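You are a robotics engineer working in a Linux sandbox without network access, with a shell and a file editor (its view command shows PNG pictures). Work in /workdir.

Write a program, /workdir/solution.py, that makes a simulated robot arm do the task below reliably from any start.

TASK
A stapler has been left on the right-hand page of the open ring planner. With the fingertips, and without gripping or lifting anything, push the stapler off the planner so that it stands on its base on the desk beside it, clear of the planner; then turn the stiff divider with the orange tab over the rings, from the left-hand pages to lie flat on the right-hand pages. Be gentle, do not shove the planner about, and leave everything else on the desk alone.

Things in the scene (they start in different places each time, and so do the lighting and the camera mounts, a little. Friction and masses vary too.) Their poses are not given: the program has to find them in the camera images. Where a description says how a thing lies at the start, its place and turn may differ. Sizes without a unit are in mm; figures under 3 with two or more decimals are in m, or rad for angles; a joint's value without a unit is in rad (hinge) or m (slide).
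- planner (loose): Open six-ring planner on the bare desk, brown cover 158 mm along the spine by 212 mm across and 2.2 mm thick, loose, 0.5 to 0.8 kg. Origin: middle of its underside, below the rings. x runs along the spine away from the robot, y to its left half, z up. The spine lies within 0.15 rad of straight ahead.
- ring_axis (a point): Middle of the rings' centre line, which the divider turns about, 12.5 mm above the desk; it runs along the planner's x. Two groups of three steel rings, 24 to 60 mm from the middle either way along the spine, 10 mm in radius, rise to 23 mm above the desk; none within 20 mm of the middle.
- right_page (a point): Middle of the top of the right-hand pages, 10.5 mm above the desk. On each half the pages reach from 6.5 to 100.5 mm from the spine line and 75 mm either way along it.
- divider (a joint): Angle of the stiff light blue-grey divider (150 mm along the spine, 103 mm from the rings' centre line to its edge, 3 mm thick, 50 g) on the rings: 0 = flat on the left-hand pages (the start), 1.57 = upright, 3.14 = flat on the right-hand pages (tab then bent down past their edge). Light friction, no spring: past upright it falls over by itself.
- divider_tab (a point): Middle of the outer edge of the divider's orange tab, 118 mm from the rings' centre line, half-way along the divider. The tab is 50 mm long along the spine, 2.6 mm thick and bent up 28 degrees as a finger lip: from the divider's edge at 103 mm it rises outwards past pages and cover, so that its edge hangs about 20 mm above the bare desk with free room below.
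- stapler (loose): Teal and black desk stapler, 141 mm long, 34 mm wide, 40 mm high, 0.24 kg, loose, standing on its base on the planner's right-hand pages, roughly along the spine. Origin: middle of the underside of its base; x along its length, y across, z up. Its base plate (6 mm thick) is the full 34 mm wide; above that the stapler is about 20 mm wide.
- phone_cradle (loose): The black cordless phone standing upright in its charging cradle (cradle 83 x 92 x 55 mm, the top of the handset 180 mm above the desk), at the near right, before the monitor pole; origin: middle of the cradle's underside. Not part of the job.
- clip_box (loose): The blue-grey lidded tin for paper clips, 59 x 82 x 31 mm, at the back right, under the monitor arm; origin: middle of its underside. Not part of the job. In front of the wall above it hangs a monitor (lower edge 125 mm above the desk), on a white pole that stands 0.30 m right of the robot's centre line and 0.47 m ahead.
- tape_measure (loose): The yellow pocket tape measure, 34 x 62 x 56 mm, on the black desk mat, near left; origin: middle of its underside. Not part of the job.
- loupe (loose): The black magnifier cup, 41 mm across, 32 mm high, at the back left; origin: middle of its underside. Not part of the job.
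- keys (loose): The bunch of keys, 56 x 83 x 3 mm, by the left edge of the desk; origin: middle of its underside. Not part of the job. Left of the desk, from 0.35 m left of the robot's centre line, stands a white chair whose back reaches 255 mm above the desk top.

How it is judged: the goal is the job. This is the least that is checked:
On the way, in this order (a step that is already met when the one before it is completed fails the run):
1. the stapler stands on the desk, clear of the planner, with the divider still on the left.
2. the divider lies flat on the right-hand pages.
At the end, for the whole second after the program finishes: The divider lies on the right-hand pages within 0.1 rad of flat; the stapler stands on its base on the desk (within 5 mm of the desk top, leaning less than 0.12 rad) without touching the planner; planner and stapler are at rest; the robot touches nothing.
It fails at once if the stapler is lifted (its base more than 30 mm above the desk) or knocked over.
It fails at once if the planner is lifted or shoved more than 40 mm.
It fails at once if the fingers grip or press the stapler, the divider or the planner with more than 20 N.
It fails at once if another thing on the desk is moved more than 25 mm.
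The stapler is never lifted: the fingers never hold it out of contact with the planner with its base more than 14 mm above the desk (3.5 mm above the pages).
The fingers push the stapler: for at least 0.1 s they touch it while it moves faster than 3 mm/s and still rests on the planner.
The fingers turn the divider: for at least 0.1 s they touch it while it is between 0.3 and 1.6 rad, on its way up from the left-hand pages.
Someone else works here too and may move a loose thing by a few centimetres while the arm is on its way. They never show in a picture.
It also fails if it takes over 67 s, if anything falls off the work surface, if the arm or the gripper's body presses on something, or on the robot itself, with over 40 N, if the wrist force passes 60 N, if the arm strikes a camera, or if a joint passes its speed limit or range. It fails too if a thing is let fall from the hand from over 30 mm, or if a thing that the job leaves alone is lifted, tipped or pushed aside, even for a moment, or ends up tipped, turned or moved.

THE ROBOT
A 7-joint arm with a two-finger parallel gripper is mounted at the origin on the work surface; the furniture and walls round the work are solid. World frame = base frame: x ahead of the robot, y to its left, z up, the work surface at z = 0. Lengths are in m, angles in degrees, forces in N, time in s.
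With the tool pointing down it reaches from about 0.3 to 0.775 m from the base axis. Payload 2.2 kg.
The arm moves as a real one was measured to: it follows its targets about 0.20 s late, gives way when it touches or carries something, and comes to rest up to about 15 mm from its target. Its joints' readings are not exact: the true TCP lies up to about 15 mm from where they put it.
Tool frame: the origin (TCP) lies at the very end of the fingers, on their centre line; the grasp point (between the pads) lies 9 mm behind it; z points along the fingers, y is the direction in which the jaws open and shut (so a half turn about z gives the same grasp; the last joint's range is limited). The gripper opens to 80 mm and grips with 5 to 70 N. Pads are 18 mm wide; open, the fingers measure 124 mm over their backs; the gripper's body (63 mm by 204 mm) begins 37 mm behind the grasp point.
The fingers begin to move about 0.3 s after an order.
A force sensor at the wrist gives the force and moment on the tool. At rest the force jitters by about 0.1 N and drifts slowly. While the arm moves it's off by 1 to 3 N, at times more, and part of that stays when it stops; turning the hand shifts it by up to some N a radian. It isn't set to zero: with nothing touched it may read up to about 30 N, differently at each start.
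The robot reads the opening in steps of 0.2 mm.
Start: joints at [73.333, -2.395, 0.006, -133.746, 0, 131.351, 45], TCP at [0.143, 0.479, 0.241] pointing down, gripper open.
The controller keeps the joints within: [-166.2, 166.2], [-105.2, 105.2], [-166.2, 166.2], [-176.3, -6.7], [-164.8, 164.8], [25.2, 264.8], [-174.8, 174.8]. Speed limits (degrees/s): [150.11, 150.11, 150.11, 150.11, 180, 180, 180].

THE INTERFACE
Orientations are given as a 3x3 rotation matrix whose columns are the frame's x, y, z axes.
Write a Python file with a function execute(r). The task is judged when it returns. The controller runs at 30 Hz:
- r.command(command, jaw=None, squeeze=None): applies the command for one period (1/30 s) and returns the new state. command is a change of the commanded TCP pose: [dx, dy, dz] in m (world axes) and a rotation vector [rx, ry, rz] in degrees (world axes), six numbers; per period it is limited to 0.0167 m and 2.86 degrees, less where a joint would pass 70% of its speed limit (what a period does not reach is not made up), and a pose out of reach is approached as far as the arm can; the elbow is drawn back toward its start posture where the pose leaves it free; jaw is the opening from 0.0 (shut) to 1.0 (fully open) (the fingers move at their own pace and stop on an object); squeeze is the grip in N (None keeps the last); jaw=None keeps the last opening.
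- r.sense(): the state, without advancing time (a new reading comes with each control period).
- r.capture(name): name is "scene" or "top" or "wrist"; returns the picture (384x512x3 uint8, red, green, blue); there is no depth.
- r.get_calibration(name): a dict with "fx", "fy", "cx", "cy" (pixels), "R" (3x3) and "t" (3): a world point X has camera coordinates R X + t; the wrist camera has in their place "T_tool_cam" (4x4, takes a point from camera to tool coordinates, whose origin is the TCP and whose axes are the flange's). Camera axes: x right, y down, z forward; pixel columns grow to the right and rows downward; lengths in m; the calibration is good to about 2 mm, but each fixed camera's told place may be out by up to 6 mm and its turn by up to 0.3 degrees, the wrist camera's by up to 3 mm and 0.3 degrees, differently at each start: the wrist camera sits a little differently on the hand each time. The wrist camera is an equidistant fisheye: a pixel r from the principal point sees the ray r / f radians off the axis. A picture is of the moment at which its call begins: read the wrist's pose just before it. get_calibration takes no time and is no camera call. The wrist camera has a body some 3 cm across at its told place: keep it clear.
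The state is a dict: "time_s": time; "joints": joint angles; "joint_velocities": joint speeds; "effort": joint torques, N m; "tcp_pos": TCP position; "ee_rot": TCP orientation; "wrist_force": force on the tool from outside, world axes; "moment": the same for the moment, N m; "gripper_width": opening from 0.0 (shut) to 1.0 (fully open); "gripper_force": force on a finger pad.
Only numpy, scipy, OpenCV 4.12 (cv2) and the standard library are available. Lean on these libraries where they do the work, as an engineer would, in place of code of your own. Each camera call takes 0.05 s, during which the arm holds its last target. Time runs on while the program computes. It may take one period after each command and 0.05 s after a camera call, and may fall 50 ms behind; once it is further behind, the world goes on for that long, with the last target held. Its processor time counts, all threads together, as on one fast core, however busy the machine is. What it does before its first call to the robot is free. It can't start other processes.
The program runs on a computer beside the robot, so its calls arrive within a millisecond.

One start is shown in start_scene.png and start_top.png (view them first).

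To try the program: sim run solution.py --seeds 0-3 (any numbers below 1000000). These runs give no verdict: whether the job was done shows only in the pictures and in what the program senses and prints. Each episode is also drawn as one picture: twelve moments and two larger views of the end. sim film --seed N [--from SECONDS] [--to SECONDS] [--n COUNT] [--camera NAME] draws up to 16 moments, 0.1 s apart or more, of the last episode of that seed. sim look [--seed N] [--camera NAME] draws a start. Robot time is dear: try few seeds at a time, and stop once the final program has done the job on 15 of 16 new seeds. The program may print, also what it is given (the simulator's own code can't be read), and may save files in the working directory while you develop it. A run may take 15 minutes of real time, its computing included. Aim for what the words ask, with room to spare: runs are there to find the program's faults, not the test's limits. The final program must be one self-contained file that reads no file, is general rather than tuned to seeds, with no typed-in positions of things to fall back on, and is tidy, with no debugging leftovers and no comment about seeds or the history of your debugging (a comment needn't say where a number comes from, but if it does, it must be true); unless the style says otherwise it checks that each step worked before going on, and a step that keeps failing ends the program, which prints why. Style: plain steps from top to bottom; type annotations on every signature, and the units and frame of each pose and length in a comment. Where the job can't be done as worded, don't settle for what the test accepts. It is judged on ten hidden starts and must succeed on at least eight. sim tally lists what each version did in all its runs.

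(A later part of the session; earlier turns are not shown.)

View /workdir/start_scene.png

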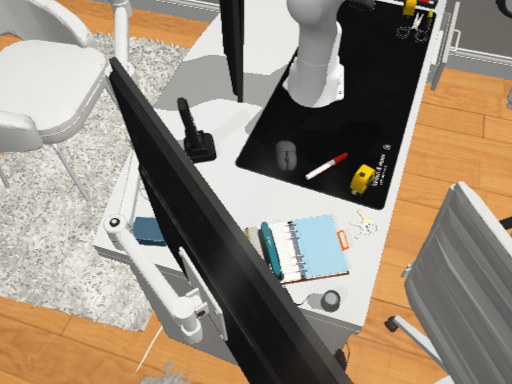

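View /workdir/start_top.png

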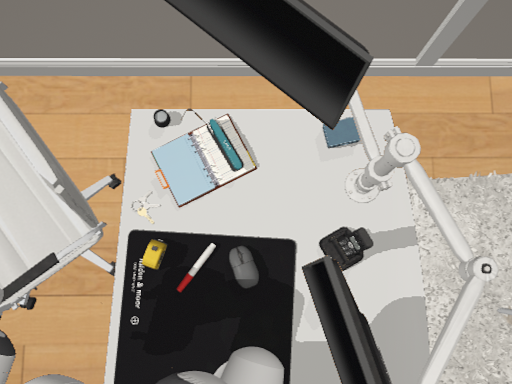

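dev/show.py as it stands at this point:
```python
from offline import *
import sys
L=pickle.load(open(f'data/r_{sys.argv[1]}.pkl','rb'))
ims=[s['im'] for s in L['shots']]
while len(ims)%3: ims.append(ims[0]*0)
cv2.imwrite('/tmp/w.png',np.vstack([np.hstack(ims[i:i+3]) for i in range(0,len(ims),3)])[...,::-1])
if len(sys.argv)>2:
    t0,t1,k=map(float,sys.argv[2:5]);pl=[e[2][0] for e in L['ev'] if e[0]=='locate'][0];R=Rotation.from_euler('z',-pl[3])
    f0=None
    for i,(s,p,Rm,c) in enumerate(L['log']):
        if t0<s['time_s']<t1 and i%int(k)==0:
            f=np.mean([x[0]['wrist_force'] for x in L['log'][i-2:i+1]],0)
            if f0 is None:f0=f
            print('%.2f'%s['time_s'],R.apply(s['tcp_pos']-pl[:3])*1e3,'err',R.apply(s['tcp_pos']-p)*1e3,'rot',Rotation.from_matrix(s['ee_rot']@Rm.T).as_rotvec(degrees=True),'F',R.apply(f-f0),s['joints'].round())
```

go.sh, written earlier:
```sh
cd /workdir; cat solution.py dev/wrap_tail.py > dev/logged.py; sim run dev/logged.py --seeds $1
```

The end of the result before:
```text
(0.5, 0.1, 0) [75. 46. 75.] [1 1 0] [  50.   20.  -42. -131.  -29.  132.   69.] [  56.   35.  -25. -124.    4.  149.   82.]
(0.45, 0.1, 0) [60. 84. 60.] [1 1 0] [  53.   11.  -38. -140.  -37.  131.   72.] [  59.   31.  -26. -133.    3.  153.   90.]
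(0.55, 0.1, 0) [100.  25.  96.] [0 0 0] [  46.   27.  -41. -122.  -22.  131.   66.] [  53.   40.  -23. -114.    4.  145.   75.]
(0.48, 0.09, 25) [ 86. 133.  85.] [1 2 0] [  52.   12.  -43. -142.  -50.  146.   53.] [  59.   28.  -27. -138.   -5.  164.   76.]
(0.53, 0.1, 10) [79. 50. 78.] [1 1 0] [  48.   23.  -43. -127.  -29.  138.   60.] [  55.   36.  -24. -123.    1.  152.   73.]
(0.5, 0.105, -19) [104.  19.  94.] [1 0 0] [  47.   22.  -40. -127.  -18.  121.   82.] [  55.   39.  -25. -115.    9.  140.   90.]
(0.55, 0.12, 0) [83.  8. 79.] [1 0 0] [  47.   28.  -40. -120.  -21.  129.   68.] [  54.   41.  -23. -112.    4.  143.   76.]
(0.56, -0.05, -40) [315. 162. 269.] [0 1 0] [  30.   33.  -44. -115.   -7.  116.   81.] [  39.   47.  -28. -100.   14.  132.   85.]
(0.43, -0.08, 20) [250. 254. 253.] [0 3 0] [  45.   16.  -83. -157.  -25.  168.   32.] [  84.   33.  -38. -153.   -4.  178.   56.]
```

```bash
cd /workdir; bash dev/go.sh 5,7,21
```

```text
seed 5: ran (24.55 s, 0.23 s of it while the program computed)
  peaks (forces smoothed over 0.04 s; joint_speed as a share of its limit): {'wrist_N': 7.81, 'joint_speed': 0.38}
  printed:
      3.9 find_planner [530.7  25.1   5.  -16. ]
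      3.9 find_stapler [506.1 -43.7   5.  -25.2]
      3.9 find_stapler [505.3 -38.1  15.5 -25.2]
      3.9 locate planner [530.7  25.1   5.  -16. ] stapler rel [ -6.8 -67.8  10.5  -9.1] gap -73.3
      3.9 plan_push (array([-13.3, -94.5,   0. , -18. ]), array([ -25.4, -145.6,    0. ,    0. ])) grip 0.0 shift [0. 0. 0.] top [489.  -25.9  10.5 -24.2] room 31
      5.6 find_stapler [504.1 -33.1  15.5 -24.8]
      8.6 touch 0.4
     16.3 push_stapler 
     18.6 find_planner [529.5  23.    4.2 -16.1]
     18.6 find_stapler [ 462.6 -108.6    4.2  -19.5]
     18.6 locate planner [529.5  23.    4.2 -16.1] stapler rel [ -27.7 -145.     0.    -3.3] gap 8.4
     18.6 plan_turn -0.014
    Turn 1 broken off: the divider is not to be seen.
    Stopped: the divider is not to be seen.
    key 39395
seed 7: ran (39.13 s, 0.22 s of it while the program computed)
  peaks (forces smoothed over 0.04 s; joint_speed as a share of its limit): {'wrist_N': 8.58, 'joint_speed': 0.37}
  printed:
      3.6 find_planner [507.6  66.8   8.9 -18.7]
      3.6 find_stapler [486.2   3.4   8.9 -14.3]
      3.6 find_stapler [484.6   8.8  19.4 -14.2]
      3.6 locate planner [507.6  66.8   8.9 -18.7] stapler rel [ -3.2 -62.3  10.5   4.5] gap -76.6
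      3.6 plan_push (array([  3.2, -94.5,   0. ,  18. ]), array([  15.3, -145.6,    0. ,    0. ])) grip 0.0 shift [-12.2  12.    0. ] top [472.4  20.8  10.5 -13.5] room 43
      5.3 find_stapler [482.9  15.3  19.4 -14. ]
      8.5 touch -3.6
     16.6 push_stapler 
     19.1 find_planner [507.   63.8   6.7 -18.7]
     19.1 find_stapler [475.6 -80.7   6.7 -22.7]
     19.1 locate planner [507.   63.8   6.7 -18.7] stapler rel [  16.8 -146.9    0.    -4. ] gap 6.8
     19.1 plan_turn 0.0
     22.2 find_planner [507.5  71.5   4.5 -18.1]
     25.3 touch 0.1
     30.5 turning_path reached 115.9
     36.2 turn_divider 
     37.7 find_stapler [473.6 -77.4   6.7 -22.3]
    Done: the divider lies on the right, the stapler stands 5 mm clear.
    key 13522
seed 21: ran (22.73 s, 0.25 s of it while the program computed)
  peaks (forces smoothed over 0.04 s; joint_speed as a share of its limit): {'wrist_N': 6.49, 'joint_speed': 0.38}
  printed:
      4.2 find_planner [476.4 -86.4   6.1  -7.4]
      4.2 find_stapler [ 470.5 -154.2    6.1  -15.3]
      4.2 find_stapler [ 469.2 -148.6   16.6  -15.3]
      4.2 locate planner [476.4 -86.4   6.1  -7.4] stapler rel [  0.8 -62.5  10.5  -7.9] gap -78.1
      4.2 plan_push (array([  3.6, -94.5,   0. ,  18. ]), array([  15.7, -145.6,    0. ,    0. ])) grip 0.01 shift [0. 0. 0.] top [ 460.8 -129.    10.5  -15.2] room 7
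      5.9 find_stapler [ 467.6 -141.2   16.6  -14.5]
      9.0 touch -1.3
     17.0 push_stapler 
     19.4 find_planner [474.1 -89.    5.1  -7.4]
     19.4 find_stapler [ 469.6 -231.8    5.1  -12.8]
     19.4 locate planner [474.1 -89.    5.1  -7.4] stapler rel [  13.9 -142.3    0.    -5.4] gap 1.0
    Push 2 broken off: there is no room for the stapler beside the planner.
     20.4 find_planner [474.  -88.9   4.8  -7.3]
     20.4 find_stapler [ 469.3 -231.8    4.8  -12.7]
     20.4 locate planner [474.  -88.9   4.8  -7.3] stapler rel [  13.6 -142.3    0.    -5.3] gap 1.1
    Push 3 broken off: there is no room for the stapler beside the planner.
     21.3 find_planner [474.  -88.9   4.8  -7.3]
     21.3 find_stapler [ 469.6 -231.8    4.8  -12.7]
     21.3 locate planner [474.  -88.9   4.8  -7.3] stapler rel [  13.9 -142.3    0.    -5.4] gap 1.0
    Stopped: there is no room for the stapler beside the planner.
    key 49919
seed 5 drawn, picture: /workdir/pics/film_9_5.png
seed 7 drawn, picture: /workdir/pics/film_9_7.png
seed 21 drawn, picture: /workdir/pics/film_9_21.png
3 run
```

```bash
cd /workdir; python3 dev/show.py 49919 9.5 17 5; cp /tmp/w.png /tmp/w21.png; echo; python3 dev/show.py 13522 10 17 5;  python3 dev/show.py 13522 26.5 34 5; cp /tmp/w.png /tmp/w7.png; echo; python3 dev/show.py 39395 10 17 5
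```

View /tmp/w.png

View /tmp/w21.png

View /tmp/w7.png

```text
9.60 [ 13.8 -25.9  13.3] err [ 1.4  0.6 -3.7] rot [ 0.1 -0.4 -0. ] F [0. 0. 0.] [   6.   28.  -16. -134.  -20.  158.  -19.]
9.77 [ 15.3 -26.1  14.3] err [ 2.8  0.4 -2.8] rot [ 0.  -0.5 -0. ] F [-0.1  0.4  0.3] [   6.   28.  -16. -134.  -20.  158.  -19.]
9.93 [ 14.  -26.8  14.8] err [ 1.6 -0.3 -2.2] rot [-0.1 -0.1 -0.2] F [-0.2 -0.  -0.5] [   6.   28.  -16. -134.  -20.  158.  -19.]
10.10 [ 14.5 -26.8  16.5] err [ 2.1 -0.3 -0.6] rot [-0.1 -0.1 -0.2] F [-0.1  0.3  0. ] [   6.   28.  -16. -134.  -20.  158.  -19.]
10.27 [ 14.7 -26.8  17.3] err [2.3 0.1 0.3] rot [-0.1 -0.1 -0.2] F [-0.2 -0.1  0.2] [   6.   28.  -16. -134.  -20.  157.  -19.]
10.43 [ 13.2 -27.   16.6] err [ 0.9  0.7 -0.5] rot [-0.1  0.  -0.3] F [-0.1  0.2  0. ] [   6.   28.  -16. -134.  -20.  157.  -19.]
10.60 [ 11.8 -28.4  16.3] err [-0.3  0.4 -0.8] rot [-0.1  0.2 -0.2] F [-0.1 -0.1 -0.3] [   5.   28.  -16. -134.  -21.  157.  -19.]
10.77 [ 12.  -30.8  17.4] err [ 0.1 -0.5  0.3] rot [-0.1  0.1 -0.1] F [-0.1 -0.1  0.5] [   5.   27.  -16. -134.  -21.  157.  -20.]
10.93 [ 11.7 -32.5  18. ] err [ 0.1 -0.4  0.9] rot [-0.1  0.2 -0.1] F [-0.1  0.4  0.2] [   5.   27.  -16. -134.  -21.  157.  -20.]
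11.10 [ 11.5 -33.   17.9] err [0.2 1.4 0.9] rot [-0.1  0.2  0. ] F [0.2 0.8 0.4] [   5.   27.  -16. -134.  -21.  157.  -20.]
11.27 [ 11.1 -35.3  17.8] err [0.1 1.5 0.7] rot [-0.   0.2 -0. ] F [0.2 1.2 0.4] [   5.   27.  -16. -134.  -21.  157.  -20.]
11.43 [ 10.8 -39.   17.6] err [0.2 0.4 0.3] rot [0.  0.1 0. ] F [-0.1  1.5  1. ] [   4.   27.  -16. -134.  -21.  158.  -21.]
11.60 [  9.8 -41.7  17.4] err [-0.1  0.6 -0.4] rot [ 0.1  0.  -0.6] F [-0.2  2.1  1. ] [   3.   27.  -16. -135.  -22.  159.  -22.]
11.77 [  8.7 -44.6  17.4] err [-0.6  0.8 -0.9] rot [ 0.1  0.1 -0.2] F [-0.2  1.4  0.1] [   3.   27.  -16. -135.  -24.  160.  -25.]
11.93 [  7.8 -49.4  17.6] err [-0.8 -0.8 -1.2] rot [ 0.   0.1 -0.1] F [-0.6  0.5 -0.9] [   2.   27.  -16. -136.  -25.  162.  -27.]
12.10 [  7.5 -53.4  18.5] err [-0.4 -1.4 -1. ] rot [ 0.   0.1 -0.1] F [-0.6  0.9  0.1] [   2.   27.  -16. -137.  -26.  163.  -30.]
12.27 [  7.4 -55.4  20.1] err [0.3 0.1 0. ] rot [ 0.   0.  -0.1] F [-0.8  0.8 -0.4] [   2.   26.  -17. -137.  -28.  164.  -32.]
12.43 [  6.5 -58.5  21.1] err [0.1 0.7 0.3] rot [ 0.  0. -0.] F [-0.1  0.5 -0.7] [   1.   26.  -17. -138.  -29.  166.  -35.]
12.60 [  5.3 -63.2  21.2] err [-0.3 -0.3 -0.2] rot [ 0.1  0.  -0. ] F [-0.3  0.6 -0.4] [   0.   26.  -17. -138.  -30.  167.  -38.]
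12.77 [  4.7 -67.6  21.9] err [-0.1 -0.9 -0.2] rot [ 0.1 -0.  -0.6] F [-0.6  1.1 -0.1] [  -0.   26.  -17. -139.  -31.  168.  -41.]
12.93 [  5.2 -70.9  23. ] err [-0.9 -0.4  1. ] rot [0.  0.  0.6] F [-0.7  0.1  0.2] [  -0.   26.  -18. -139.  -31.  169.  -42.]
13.10 [  5.3 -73.   23.4] err [-2.1  1.3  1.3] rot [-0.  -0.   0.6] F [-0.3  0.8  0.2] [  -1.   26.  -18. -139.  -31.  169.  -42.]
13.27 [  5.6 -76.6  23.9] err [-3.   1.6  1.9] rot [-0.1 -0.1  0.4] F [-0.8  0.7  0.6] [  -1.   26.  -18. -139.  -31.  169.  -43.]
13.43 [  7.8 -83.   25.8] err [-2.  -1.1  3.7] rot [-0.  -0.3  0.1] F [-0.2  1.3  0.7] [  -2.   26.  -18. -138.  -30.  169.  -44.]
13.60 [ 10.1 -88.   26.1] err [-0.9 -2.4  4.1] rot [-0.  -0.3  0.1] F [-0.1 -0.7  0.5] [  -2.   26.  -18. -138.  -29.  169.  -45.]
13.77 [ 11.2 -89.   23. ] err [-1.   0.3  1. ] rot [ 0.  -0.1  0. ] F [-0.6  0.5  1.2] [  -2.   27.  -18. -137.  -29.  169.  -45.]
13.93 [ 12.7 -90.1  21.7] err [-0.8  2.8  0.1] rot [ 0.2 -0.3  0.3] F [-2.3  2.1  3.7] [  -2.   27.  -18. -137.  -27.  169.  -45.]
14.10 [ 14.  -93.5  22. ] err [-0.7  2.8  1. ] rot [ 0.3 -0.1  0.8] F [-1.4  2.   1.7] [  -2.   27.  -18. -137.  -26.  168.  -45.]
14.27 [ 16.8 -99.   21.4] err [1.  0.5 0.9] rot [0.2 0.  0.9] F [-1.4  2.8  3.5] [  -2.   28.  -18. -136.  -24.  167.  -45.]
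14.43 [  18.8 -103.5   20.6] err [ 1.9 -0.9  0.6] rot [ 0.2 -0.1  0.4] F [-0.7  2.3  3. ] [  -2.   28.  -18. -135.  -23.  166.  -44.]
14.60 [  19.4 -106.4   19.5] err [ 1.4 -0.9 -0. ] rot [ 0.1 -0.2  0.2] F [-0.   2.5  2.8] [  -2.   29.  -18. -134.  -23.  166.  -43.]
14.77 [  19.5 -108.3   17.9] err [ 0.5 -0.1 -1.1] rot [ 0.1 -0.   0.1] F [-0.1  1.6  1.3] [  -2.   29.  -18. -134.  -22.  165.  -42.]
14.93 [  19.6 -111.    17. ] err [-0.2 -0.4 -1.7] rot [ 0.   0.1 -0. ] F [-0.7  2.   1.1] [  -2.   29.  -18. -133.  -21.  165.  -41.]
15.10 [  20.3 -113.9   17.3] err [-0.4 -1.  -1. ] rot [-0.   0.1 -0. ] F [-0.4  1.1  0.3] [  -2.   29.  -19. -133.  -21.  164.  -40.]
15.27 [  21.  -115.5   17.5] err [-0.4 -0.7 -0.4] rot [-0.   0.1 -0. ] F [-0.5  0.9 -0.2] [  -2.   30.  -19. -133.  -20.  164.  -40.]
15.43 [  21.6 -116.4   17.2] err [-0.4  0.1 -0.4] rot [-0.   0.1 -0. ] F [-0.2  0.8 -0.2] [  -2.   30.  -19. -132.  -20.  163.  -39.]
15.60 [  22.3 -117.4   17. ] err [-0.2  0.5 -0.4] rot [-0.   0.1 -0. ] F [-0.4  0.9 -0.1] [  -2.   30.  -19. -132.  -19.  163.  -39.]
15.77 [  22.8 -118.5   17.1] err [ 0.   0.4 -0.1] rot [-0.1  0.  -0. ] F [-0.1  1.1  0.7] [  -2.   30.  -19. -132.  -19.  163.  -38.]
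15.93 [  23.2 -119.2   17.2] err [0.1 0.4 0.1] rot [-0.1  0.  -0. ] F [-0.6  1.   0.4] [  -2.   30.  -19. -132.  -19.  162.  -38.]
16.10 [  23.3 -119.7   17.2] err [0.2 0.1 0.2] rot [-0.1  0.  -0. ] F [-0.4  1.4  0.6] [  -2.   30.  -19. -132.  -19.  162.  -38.]
16.27 [  23.4 -120.    17.3] err [ 0.2 -0.2  0.2] rot [-0.1 -0.  -0.1] F [-0.2  1.8  0.9] [  -2.   30.  -19. -132.  -19.  162.  -38.]
16.43 [  23.4 -120.    17.3] err [ 0.2 -0.2  0.2] rot [-0.1 -0.  -0.1] F [-0.2  1.7  1. ] [  -2.   30.  -19. -132.  -19.  162.  -38.]
16.60 [  23.4 -120.1   17.3] err [ 0.2 -0.2  0.2] rot [-0.1 -0.  -0.1] F [-0.3  1.7  1. ] [  -2.   30.  -19. -132.  -19.  162.  -38.]
16.77 [  23.4 -119.5   17.2] err [ 0.2 -2.3 -0.4] rot [-0.1 -0.  -0.1] F [-0.3  0.9  0.6] [  -2.   30.  -19. -132.  -19.  162.  -38.]
16.93 [  23.8 -115.6   16.5] err [ 0.6 -5.4 -2.5] rot [ 0.1 -0.  -0.2] F [-0.5 -0.4 -0.3] [  -2.   30.  -18. -132.  -19.  162.  -37.]

10.07 [ -9.3 -28.4  13.9] err [-0.2 -0.4 -0.8] rot [-0.2  0.1 -0.2] F [0. 0. 0.] [  21.   27.  -13. -132.  -17.  152.   -6.]
10.23 [ -8.9 -29.4  14.9] err [ 0.1 -0.1  0.2] rot [-0.1  0.1 -0.2] F [-0.  -0.  -0.3] [  21.   27.  -13. -133.  -17.  152.   -6.]
10.40 [ -8.9 -30.8  15.7] err [-0.   0.3  1. ] rot [-0.2  0.1 -0.3] F [-0.1 -0.3  0.1] [  21.   27.  -13. -133.  -18.  152.   -6.]
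10.57 [ -9.5 -33.5  15.1] err [-0.8 -0.5  0.4] rot [-0.2  0.3 -0.2] F [-0.   0.1  0.4] [  20.   27.  -13. -133.  -18.  152.   -6.]
10.73 [ -9.1 -34.4  15.2] err [-0.6  0.9  0.5] rot [-0.1  0.2 -0. ] F [-0.4  0.9  0.2] [  20.   27.  -13. -133.  -18.  152.   -6.]
10.90 [ -8.7 -36.2  15. ] err [-0.4  1.7  0.2] rot [0.  0.1 0.2] F [-0.3  1.3  0.8] [  20.   27.  -13. -133.  -18.  152.   -6.]
11.07 [ -8.2 -39.9  15. ] err [-0.   0.8 -0.1] rot [ 0.1  0.  -0.2] F [0.2 1.8 0.1] [  19.   27.  -13. -134.  -18.  153.   -7.]
11.23 [ -8.1 -43.5  15. ] err [-0.1  0.2 -0.5] rot [ 0.1  0.1 -0.2] F [-0.6  0.8  0.2] [  19.   26.  -13. -134.  -19.  153.   -8.]
11.40 [ -8.4 -46.6  15.2] err [-0.6  0.2 -0.9] rot [ 0.   0.1 -0.1] F [ 0.1  0.5 -0.8] [  19.   26.  -13. -135.  -20.  154.   -9.]
11.57 [ -8.  -50.4  15.8] err [-0.4 -0.2 -0.8] rot [ 0.   0.1 -0. ] F [-0.2  0.3 -0.9] [  18.   26.  -13. -135.  -21.  155.  -10.]
11.73 [ -7.3 -53.9  17. ] err [ 0.1 -0.2 -0.1] rot [ 0.  0. -0.] F [-0.3  0.4 -0.5] [  18.   26.  -13. -136.  -22.  155.  -11.]
11.90 [ -7.1 -57.3  17.9] err [-0.   0.2  0.2] rot [0. 0. 0.] F [-0.7  0.9 -0.8] [  18.   25.  -13. -136.  -22.  156.  -12.]
12.07 [ -7.1 -60.8  18.2] err [-0.2  0.3  0. ] rot [0. 0. 0.] F [-0.4  0.8 -0.9] [  18.   25.  -14. -137.  -23.  157.  -13.]
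12.23 [ -6.7 -65.2  18.6] err [-0.  -0.2 -0.2] rot [ 0.  0. -0.] F [-0.1  0.9 -0.6] [  17.   25.  -14. -137.  -24.  157.  -15.]
12.40 [ -6.1 -69.5  19.4] err [ 0.3 -0.6  0. ] rot [-0.  0. -0.] F [-0.6  0.7 -0.3] [  17.   25.  -14. -138.  -25.  158.  -16.]
12.57 [ -5.8 -73.   20.3] err [-0.1 -0.2  0.6] rot [ 0. -0. -0.] F [-0.6  0.4 -0.1] [  17.   24.  -15. -138.  -25.  159.  -17.]
12.73 [ -5.  -76.1  20.8] err [-0.5  0.5  1.1] rot [ 0.  -0.   0.3] F [-0.7  1.2  0.4] [  17.   24.  -15. -138.  -25.  159.  -17.]
12.90 [ -3.5 -79.9  21. ] err [-0.3  0.5  1.3] rot [ 0.  -0.1  0.1] F [-0.9  1.3  0.9] [  17.   24.  -15. -138.  -25.  159.  -18.]
13.07 [ -1.9 -84.4  21.1] err [ 0.1 -0.3  1.4] rot [-0.  -0.1 -0. ] F [-0.6  1.1  1.6] [  16.   24.  -15. -138.  -25.  159.  -18.]
13.23 [ -0.7 -86.4  21.6] err [0.2 1.4 1.8] rot [ 0.  -0.1  0. ] F [-0.9  1.9  3.7] [  16.   24.  -15. -138.  -25.  159.  -18.]
13.40 [  0.5 -90.3  21.7] err [0.2 1.2 2. ] rot [-0.  -0.1  0.1] F [0.  0.6 1.8] [  16.   24.  -16. -138.  -25.  159.  -19.]
13.57 [  1.1 -97.1  21. ] err [-0.4 -2.1  1.3] rot [ 0.  -0.  -0.2] F [-1.4  2.3  3.8] [  15.   24.  -16. -139.  -25.  160.  -19.]
13.73 [  1.2 -97.5  21. ] err [-1.5  0.9  1.9] rot [ 0.1 -0.1  1.7] F [-1.5  2.6  3.1] [  15.   24.  -16. -139.  -25.  160.  -19.]
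13.90 [  1.8 -99.7  20.8] err [-2.1  1.8  2.3] rot [ 0.5 -0.5  1.2] F [-0.8  2.4  2.1] [  15.   24.  -16. -139.  -24.  160.  -18.]
14.07 [   3.9 -106.    19.3] err [-1.2 -1.4  1.4] rot [ 0.4 -0.4  0.3] F [-0.9  2.2  2.7] [  15.   25.  -16. -138.  -23.  159.  -17.]
14.23 [   6.  -107.9   18.2] err [-0.2 -0.5  0.8] rot [ 0.1 -0.1  0.2] F [-1.8  2.4  3.6] [  14.   25.  -16. -137.  -22.  158.  -16.]
14.40 [   7.4 -108.7   17.1] err [0.2 1.3 0.2] rot [ 0.  -0.1  0.2] F [-0.8  2.9  2.9] [  14.   25.  -16. -137.  -21.  157.  -15.]
14.57 [   8.7 -110.9   16.4] err [ 0.5  1.5 -0. ] rot [ 0.  -0.1  0.1] F [-0.6  3.2  2.8] [  14.   26.  -16. -136.  -20.  157.  -14.]
14.73 [   9.9 -114.8   16.3] err [ 0.9 -0.2  0.3] rot [ 0.  -0.1 -0. ] F [-0.7  3.2  3.1] [  14.   26.  -16. -136.  -20.  157.  -13.]
14.90 [  10.5 -117.5   16. ] err [ 0.8 -1.   0.4] rot [-0.  -0.1 -0. ] F [0.2 3.  3.4] [  14.   26.  -16. -136.  -19.  156.  -13.]
15.07 [  10.7 -119.2   14.7] err [ 0.3 -1.1 -0.6] rot [-0.1  0.  -0.1] F [0.5 2.3 1.9] [  13.   26.  -16. -136.  -19.  156.  -12.]
15.23 [  10.4 -121.6   12.9] err [-0.5 -2.1 -2.2] rot [-0.1  0.2 -0.1] F [0.7 1.7 0.5] [  13.   26.  -16. -136.  -18.  156.  -12.]
15.40 [  10.7 -123.2   12.5] err [-0.5 -2.8 -2.3] rot [-0.1  0.2 -0.1] F [0.1 0.8 0.3] [  13.   27.  -16. -136.  -18.  156.  -11.]
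15.57 [  11.1 -123.1   12.8] err [-0.4 -2.  -1.9] rot [-0.1  0.2 -0.1] F [-0.4  0.3 -0.3] [  13.   27.  -16. -135.  -18.  155.  -11.]
15.73 [  11.7 -122.    13.1] err [ 0.1 -0.7 -1.6] rot [-0.1  0.1 -0.1] F [ 0.1 -0.1 -0.7] [  13.   27.  -16. -135.  -18.  155.  -11.]
15.90 [  12.  -121.4   13.2] err [ 0.4 -0.1 -1.5] rot [-0.   0.  -0.1] F [-0.2  0.6 -0.4] [  13.   27.  -16. -135.  -18.  155.  -11.]
16.07 [  12.  -121.4   13.1] err [ 0.4 -0.  -1.6] rot [ 0.   0.  -0.1] F [-0.3  0.7 -0.2] [  13.   27.  -16. -135.  -18.  155.  -11.]
16.23 [  12.  -121.2   13.1] err [ 0.4  0.1 -1.6] rot [ 0.   0.  -0.1] F [-0.2  0.5 -0.3] [  13.   27.  -16. -135.  -18.  155.  -11.]
16.40 [  12.  -119.4   13.5] err [ 0.4 -0.7 -1.8] rot [ 0.1  0.1 -0.1] F [-0.2 -0.3 -0.4] [  13.   26.  -15. -135.  -18.  155.  -11.]
16.57 [  12.3 -114.5   15.8] err [ 0.7 -2.9 -0.9] rot [ 0.1  0.1 -0.1] F [ 0.2 -0.2  0.2] [  13.   26.  -15. -135.  -18.  155.  -11.]
16.73 [  12.2 -107.    18.4] err [ 0.6 -0.5  0.8] rot [ 0.2 -0.  -0.1] F [0.5 0.2 0.1] [  13.   26.  -14. -135.  -18.  154.  -10.]
16.90 [  11.4 -103.    21.6] err [-0.1  1.8 -1.5] rot [ 0.1  0.1 -0.1] F [ 0.2 -0.3 -0.5] [  13.   25.  -14. -134.  -18.  153.   -9.]
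26.67 [-0.1 99.2 40.8] err [ 2.5  0.7 -4.3] rot [-0.1  0.1  0. ] F [0. 0. 0.] [  25.   32.   -5. -116.  -13.  137.   93.]
26.83 [  1.3 101.5  43. ] err [ 3.9  2.8 -2.1] rot [-0.1 -0.  -0. ] F [-0.6  0.3 -0.4] [  25.   32.   -5. -115.  -13.  137.   93.]
27.00 [  0.8 101.5  42.9] err [ 3.4  2.8 -2.3] rot [-0.1  0.1  0. ] F [-0.5  0.  -0.6] [  25.   32.   -5. -115.  -13.  137.   93.]
27.17 [ -1.  100.   42.2] err [ 1.6  1.8 -1.3] rot [-0.2  0.3 -0. ] F [-0.5 -0.2 -0.3] [  25.   32.   -5. -116.  -13.  137.   93.]
27.33 [-4.1 97.3 40.5] err [-1.5  0.4  1.3] rot [-0.3  0.6 -0.1] F [-0.3 -0.  -0.5] [  25.   32.   -5. -116.  -13.  137.   93.]
27.50 [-5.  95.3 37.6] err [-2.4  0.1  4.1] rot [-0.1  0.3 -0.1] F [-1.   0.4 -0.6] [  25.   32.   -6. -117.  -13.  138.   94.]
27.67 [-4.7 92.4 32.5] err [-2.1 -1.   5.1] rot [ 0.1  0.  -0.2] F [-0.5 -0.1 -0.3] [  25.   32.   -6. -117.  -13.  139.   94.]
27.83 [-5.2 90.2 23.1] err [-2.6 -1.7  0.9] rot [ 0.1  0.1 -0.1] F [-0.6 -0.   0.3] [  25.   33.   -6. -117.  -13.  140.   94.]
28.00 [-5.8 89.  16. ] err [-3.3 -1.8 -2.8] rot [ 0.1  0.2 -0.1] F [-0.4 -0.2 -1.2] [  25.   34.   -6. -117.  -13.  141.   94.]
28.17 [-3.  90.2 17.1] err [-0.4 -0.4 -1. ] rot [ 0.1 -0.1 -0.1] F [-1.1 -0.4 -0.4] [  25.   34.   -6. -117.  -13.  141.   94.]
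28.33 [-0.7 91.7 18.7] err [1.8 1.1 0.6] rot [ 0.2 -0.4 -0.1] F [-0.4  0.7  0.1] [  25.   34.   -6. -117.  -13.  141.   94.]
28.50 [-0.9 91.6 18.3] err [1.7 1.2 0.4] rot [ 0.2 -0.4 -0.1] F [-0.8  0.  -0.2] [  25.   34.   -6. -117.  -13.  141.   94.]
28.67 [-1.3 90.9 17.1] err [ 1.3  1.9 -0.1] rot [ 0.1 -0.2 -0.1] F [-1.   0.4 -0.6] [  25.   34.   -6. -117.  -13.  141.   94.]
28.83 [-1.6 88.7 15.6] err [ 1.   1.4 -0.5] rot [-0.  -0.1 -0.3] F [-0.7  0.6 -0.5] [  25.   34.   -6. -117.  -13.  141.   94.]
29.00 [-2.2 86.  14.5] err [ 0.3  0.1 -0.8] rot [-0.2  0.1 -0.4] F [-0.7 -0.2 -0.3] [  25.   34.   -7. -117.  -13.  141.   94.]
29.17 [-2.6 85.5 14.2] err [-0.1 -0.2 -1. ] rot [-0.2  0.2 -0.4] F [-0.6  0.4 -0.5] [  25.   34.   -7. -117.  -13.  141.   94.]
29.33 [-2.6 85.5 14.2] err [-0.1 -0.2 -1. ] rot [-0.2  0.2 -0.2] F [-0.6  0.4 -0.4] [  25.   34.   -7. -117.  -13.  141.   93.]
29.50 [-2.3 85.7 14.2] err [ 0.1  0.2 -0.9] rot [-0.1  0.2 -0.1] F [-0.3  0.5 -0.3] [  25.   34.   -7. -117.  -13.  141.   93.]
29.67 [-1.9 85.8 14.2] err [ 0.5  0.8 -1. ] rot [-0.1  0.1 -0. ] F [-0.8  0.2 -0.3] [  25.   34.   -7. -117.  -13.  141.   93.]
29.83 [-1.9 84.5 13.6] err [ 0.6  0.3 -1.5] rot [-0.1  0.1 -0. ] F [-1.   0.1 -0.4] [  25.   34.   -7. -117.  -13.  141.   93.]
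30.00 [-2.  83.2 13.7] err [ 0.5  0.1 -1.5] rot [-0.1  0.  -0. ] F [-0.7  0.2 -0.3] [  25.   34.   -7. -118.  -13.  142.   93.]
30.17 [-2.2 82.2 15.1] err [ 0.2  0.3 -0.1] rot [-0. -0.  0.] F [-1.1  0.3 -0.4] [  25.   34.   -7. -118.  -13.  142.   93.]
30.33 [-2.3 81.8 15.9] err [0.1 1.1 0.7] rot [ 0.1 -0.1  0. ] F [-0.7  0.8 -0.1] [  25.   34.   -7. -118.  -13.  142.   93.]
30.50 [-2.3 81.6 15.6] err [ 0. -0. -0.] rot [ 0. -0.  0.] F [-0.5  2.2 -0.3] [  25.   34.   -7. -118.  -13.  142.   93.]
30.67 [-2.3 81.7 15.5] err [ 0.   0.  -0.1] rot [ 0. -0.  0.] F [-0.8  2.2 -0.3] [  25.   34.   -7. -118.  -13.  142.   93.]
30.83 [-2.2 81.7 15.8] err [ 0.1  0.2 -0.7] rot [ 0.1 -0.1  0. ] F [-0.9  2.  -0.5] [  25.   34.   -7. -118.  -13.  142.   93.]
31.00 [-2.2 81.6 17.3] err [ 0.2  0.4 -1.3] rot [ 0.1 -0.2  0.1] F [-1.1  1.6 -0.9] [  25.   33.   -7. -118.  -13.  142.   93.]
31.17 [-2.1 81.3 20.2] err [ 0.3  0.6 -1.5] rot [ 0.3 -0.4  0.2] F [-1.   1.5 -0.7] [  25.   33.   -7. -119.  -13.  142.   93.]
31.33 [-2.1 80.5 25.3] err [ 0.3  0.5 -0.6] rot [ 0.1 -0.2  0.1] F [-1.3  1.9 -0.4] [  25.   32.   -7. -119.  -13.  141.   93.]
31.50 [-2.1 79.4 31.4] err [0.3 0.3 0.4] rot [-0.  -0.1  0.1] F [-1.3  1.8 -0.4] [  25.   31.   -7. -119.  -13.  140.   92.]
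31.67 [-2.1 78.1 36.8] err [0.3 0.4 0. ] rot [-0.  -0.1  0.1] F [-1.3  1.4 -0.2] [  25.   31.   -7. -119.  -13.  140.   92.]
31.83 [-2.1 76.3 42.9] err [ 0.2  0.6 -0.3] rot [-0.1 -0.1  0. ] F [-1.2  2.1 -0.4] [  25.   30.   -7. -120.  -13.  139.   92.]
32.00 [-2.2 73.5 50.6] err [0.1 0.4 0.3] rot [ 0.2  0.  -0.1] F [-1.1  1.9 -0.4] [  25.   29.   -7. -120.  -13.  138.   92.]
32.17 [-2.3 70.2 58.4] err [-0.  -0.   0.6] rot [ 0.6  0.1 -0.4] F [-1.3  2.2  0.1] [  25.   28.   -8. -120.  -13.  137.   92.]
32.33 [-1.9 66.5 66.1] err [0.4 0.1 0.6] rot [0.5 0.2 0.2] F [-0.9  2.3  0. ] [  25.   27.   -8. -120.  -14.  135.   92.]
32.50 [-1.9 61.1 73.1] err [ 0.3 -0.9 -0.3] rot [0.1 0.4 0.6] F [-0.9  2.   0. ] [  26.   26.   -9. -120.  -15.  134.   92.]
32.67 [-1.9 54.9 80. ] err [ 0.3 -1.8 -1.2] rot [0.1 0.4 0.3] F [-1.   0.6  0. ] [  26.   25.   -9. -120.  -16.  132.   92.]
32.83 [-2.  49.2 88. ] err [ 0.1 -1.2 -0.6] rot [-0.   0.2  0.1] F [-0.5  0.1 -1.1] [  26.   24.  -10. -121.  -17.  131.   93.]
33.00 [-2.  43.3 95.9] err [ 0.  -0.3  0.3] rot [-0.   0.1  0.1] F [-0.6  0.9 -0.4] [  26.   23.  -10. -121.  -18.  129.   93.]
33.17 [ -1.9  36.4 102.8] err [0.  0.5 0.7] rot [ 0.1 -0.   0. ] F [-0.8  0.7  0.1] [  26.   22.  -10. -121.  -19.  128.   93.]
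33.33 [ -1.8  28.5 108.7] err [0.1 0.7 0.8] rot [ 0.1 -0.   0. ] F [-0.7  1.3  0.5] [  26.   21.  -11. -121.  -20.  127.   94.]
33.50 [ -1.8  20.8 114.7] err [0.  1.6 1.7] rot [ 0.1 -0.1  0.1] F [-0.3  1.7  1.5] [  26.   20.  -11. -122.  -21.  125.   94.]
33.67 [ -1.7  12.2 120.3] err [-0.1  1.3  2.3] rot [ 0.1 -0.1  0.1] F [-1.9  1.8  2.9] [  26.   20.  -11. -122.  -22.  124.   94.]
33.83 [ -1.7   3.2 125.1] err [-0.2  0.9  2.6] rot [ 0.1 -0.1  0.1] F [-1.9  2.   4.9] [  26.   19.  -12. -123.  -24.  123.   94.]

10.08 [ -3.7 -33.7  18.4] err [ 1.2  0.9 -0.4] rot [-0.1 -0.1 -0. ] F [0. 0. 0.] [  14.   30.  -11. -127.  -14.  148.   -4.]
10.25 [ -3.2 -35.7  18.7] err [ 1.9  0.3 -0. ] rot [-0.1 -0.  -0.1] F [ 0.3  0.1 -0.2] [  14.   30.  -11. -127.  -14.  148.   -4.]
10.42 [ -4.5 -38.   18.6] err [ 0.8 -0.3 -0.1] rot [-0.1  0.1 -0.2] F [-0.   0.1 -0.2] [  13.   30.  -11. -127.  -15.  148.   -4.]
10.58 [ -6.3 -39.7  18.8] err [-0.6  0.   0.1] rot [-0.2  0.3 -0.2] F [-0.3  0.2 -0.3] [  13.   30.  -11. -127.  -15.  148.   -4.]
10.75 [ -6.7 -41.6  19.5] err [-0.6  0.5  0.7] rot [-0.1  0.3 -0.1] F [ 0.1  0.7 -0.5] [  13.   29.  -11. -127.  -15.  148.   -4.]
10.92 [ -6.8 -44.4  19.4] err [-0.3  0.3  0.7] rot [-0.1  0.4 -0.2] F [-0.1  0.5  0.1] [  13.   29.  -11. -128.  -15.  148.   -4.]
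11.08 [ -6.9 -47.4  19.3] err [-0.   0.1  0.1] rot [0.  0.2 0.4] F [0.2 0.9 0.1] [  12.   29.  -11. -128.  -15.  149.   -4.]
11.25 [ -7.2 -50.9  19.6] err [ 0.  -0.3 -0.2] rot [0.1 0.2 1. ] F [ 0.2  0.8 -1. ] [  12.   29.  -11. -128.  -15.  149.   -4.]
11.42 [ -7.3 -54.1  20. ] err [ 0.4 -0.3 -0.4] rot [-0.   0.   0.8] F [ 0.2  1.1 -1. ] [  12.   29.  -11. -128.  -15.  149.   -3.]
11.58 [ -7.4 -57.1  20.8] err [ 0.8  0.2 -0.2] rot [-0.1 -0.2  0.5] F [ 0.3  1.  -0.8] [  11.   29.  -11. -128.  -15.  149.   -2.]
11.75 [ -7.8 -60.8  21.3] err [ 0.9  0.1 -0.4] rot [-0.1 -0.4  0.3] F [-0.1  0.3 -0.7] [  11.   28.  -11. -129.  -15.  149.   -1.]
11.92 [ -8.3 -65.   21.7] err [ 0.8 -0.5 -0.7] rot [ 0.1 -0.4  0.2] F [ 0.3  0.2 -0.5] [  10.   28.  -11. -129.  -14.  148.   -1.]
12.08 [ -9.1 -68.7  22.8] err [ 0.5 -0.3 -0.3] rot [ 0.  -0.2  0.1] F [ 0.4  0.8 -0.7] [  10.   28.  -11. -129.  -14.  148.   -0.]
12.25 [ -9.7 -71.6  24.2] err [0.4 0.6 0.4] rot [-0.  -0.1  0.3] F [ 0.8  0.7 -0.2] [  10.   28.  -11. -129.  -14.  148.    0.]
12.42 [-11.1 -75.7  24.4] err [0.2 0.3 0.6] rot [ 0.   0.  -0.2] F [ 0.7  0.8 -0. ] [   9.   28.  -11. -129.  -14.  148.    0.]
12.58 [-13.2 -80.2  24. ] err [-0.7 -0.4  0.3] rot [ 0.1  0.2 -0.7] F [ 0.4 -0.1 -0.1] [   9.   27.  -11. -130.  -14.  148.    0.]
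12.75 [-15.  -82.9  24.3] err [-1.2  0.7  0.6] rot [ 0.1  0.3 -1. ] F [0.6 0.1 0. ] [   9.   27.  -11. -130.  -14.  148.    0.]
12.92 [-16.2 -85.4  24.5] err [-1.1  2.   0.7] rot [ 0.1  0.3 -0.8] F [ 0.2  0.6 -0.2] [   8.   27.  -11. -131.  -14.  148.    0.]
13.08 [-17.3 -90.6  23.3] err [-1.1  0.6 -0.5] rot [ 0.   0.1 -0.3] F [-0.1  0.7 -0.4] [   8.   27.  -12. -131.  -15.  149.   -0.]
13.25 [-18.  -95.6  23.1] err [-0.6 -0.9 -0.7] rot [ 0.   0.1 -0.1] F [-0.1  0.3 -0.9] [   8.   27.  -12. -132.  -15.  149.   -1.]
13.42 [-18.3 -98.2  23.7] err [0.3 0.  0.4] rot [ 0.   0.  -0.3] F [-0.1  0.5 -0.5] [   7.   26.  -12. -132.  -16.  150.   -2.]
13.58 [ -20.  -100.6   23.2] err [-0.1  1.   0.5] rot [-0.  -0.  -0.4] F [-0.4  0.7  0.2] [   7.   26.  -12. -133.  -17.  151.   -3.]
13.75 [ -21.5 -104.4   22.3] err [-0.3  0.3  0.2] rot [ 0. -0. -0.] F [0.  0.4 0. ] [   7.   26.  -12. -134.  -18.  152.   -4.]
13.92 [ -22.2 -109.    21.7] err [ 0.1 -1.4  0.2] rot [ 0.  -0.  -0.1] F [-0.2  0.7  0.8] [   6.   26.  -12. -134.  -19.  153.   -6.]
14.08 [ -22.9 -109.9   21.6] err [0.4 0.5 0.6] rot [ 0.  -0.1 -0.1] F [0.2 0.7 0.4] [   6.   26.  -12. -135.  -20.  153.   -7.]
14.25 [ -24.  -111.1   21.4] err [0.4 1.8 0.8] rot [ 0.  -0.1  0.1] F [-0.1  2.   1.4] [   6.   25.  -12. -135.  -21.  154.   -8.]
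14.42 [ -24.9 -113.9   21.3] err [0.3 1.3 1.2] rot [ 0.  -0.1  0.1] F [0.2 2.1 1.7] [   6.   25.  -13. -136.  -22.  155.   -9.]
14.58 [ -25.7 -117.    20.9] err [0.3 0.2 1.2] rot [ 0.  -0.1  0. ] F [-0.2  2.3  2.7] [   6.   25.  -13. -136.  -22.  156.  -10.]
14.75 [ -26.4 -118.6   20.2] err [0.3 0.3 0.8] rot [ 0.  -0.1  0. ] F [0.1 2.3 2.9] [   6.   25.  -13. -137.  -23.  156.  -11.]
14.92 [ -27.1 -119.9   19.6] err [0.1 0.4 0.4] rot [ 0.  -0.   0.1] F [0.1 2.2 2.7] [   6.   25.  -13. -137.  -24.  157.  -12.]
15.08 [ -27.9 -121.8   19. ] err [-0.3 -0.4  0. ] rot [0.  0.  0.1] F [-0.1  2.4  2. ] [   6.   25.  -13. -137.  -24.  157.  -12.]
15.25 [ -28.4 -123.    18.6] err [-0.6 -0.9 -0.2] rot [0.  0.1 0. ] F [-0.6  1.5  1.3] [   6.   25.  -14. -137.  -24.  157.  -13.]
15.42 [ -28.5 -123.    18.5] err [-0.5 -0.7 -0.3] rot [0.  0.1 0. ] F [-0.2  1.4  0.7] [   6.   25.  -14. -137.  -24.  157.  -13.]
15.58 [ -28.5 -123.1   18.5] err [-0.5 -0.7 -0.2] rot [0.  0.1 0. ] F [-0.5  1.4  0.8] [   6.   25.  -14. -137.  -24.  157.  -13.]
15.75 [ -28.4 -123.1   18.5] err [-0.5 -0.7 -0.2] rot [0.  0.1 0. ] F [-0.6  1.4  0.7] [   6.   25.  -14. -137.  -24.  157.  -13.]
15.92 [ -28.4 -123.    18.5] err [-0.5 -0.7 -0.2] rot [0. 0. 0.] F [-0.6  1.4  0.7] [   6.   25.  -14. -137.  -24.  157.  -13.]
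16.08 [ -28.5 -122.1   18.5] err [-0.5 -2.4 -0.7] rot [0.  0.  0.1] F [-0.1  0.4 -0.3] [   6.   25.  -14. -137.  -24.  157.  -13.]
16.25 [ -29.  -117.1   18.6] err [-1.1 -4.5 -2.1] rot [0.1 0.  0.7] F [-0.  -0.7 -0.6] [   7.   25.  -14. -137.  -24.  157.  -13.]
16.42 [ -28.9 -108.8   20.2] err [-0.9 -1.3 -1.5] rot [ 0.  -0.3  1.2] F [-0.1 -0.3  0.1] [   8.   25.  -14. -137.  -24.  157.  -12.]
16.58 [ -27.7 -105.2   25.9] err [ 0.2  0.6 -1.9] rot [-0.2 -0.3  0.5] F [-0.2  0.2 -1.2] [   8.   24.  -14. -137.  -24.  156.  -12.]
16.75 [ -25.4 -103.3   40.7] err [ 2.6 -2.4 -5.2] rot [-0.4 -0.1 -0.3] F [-0.2 -0.6 -0.3] [   8.   22.  -13. -137.  -23.  154.  -12.]
16.92 [-23.  -96.1  63.8] err [ 4.9 -0.1 -0.1] rot [-0.4 -0.4 -0.6] F [ 0.2 -0.5 -0.4] [   8.   19.  -12. -137.  -23.  150.  -12.]
```

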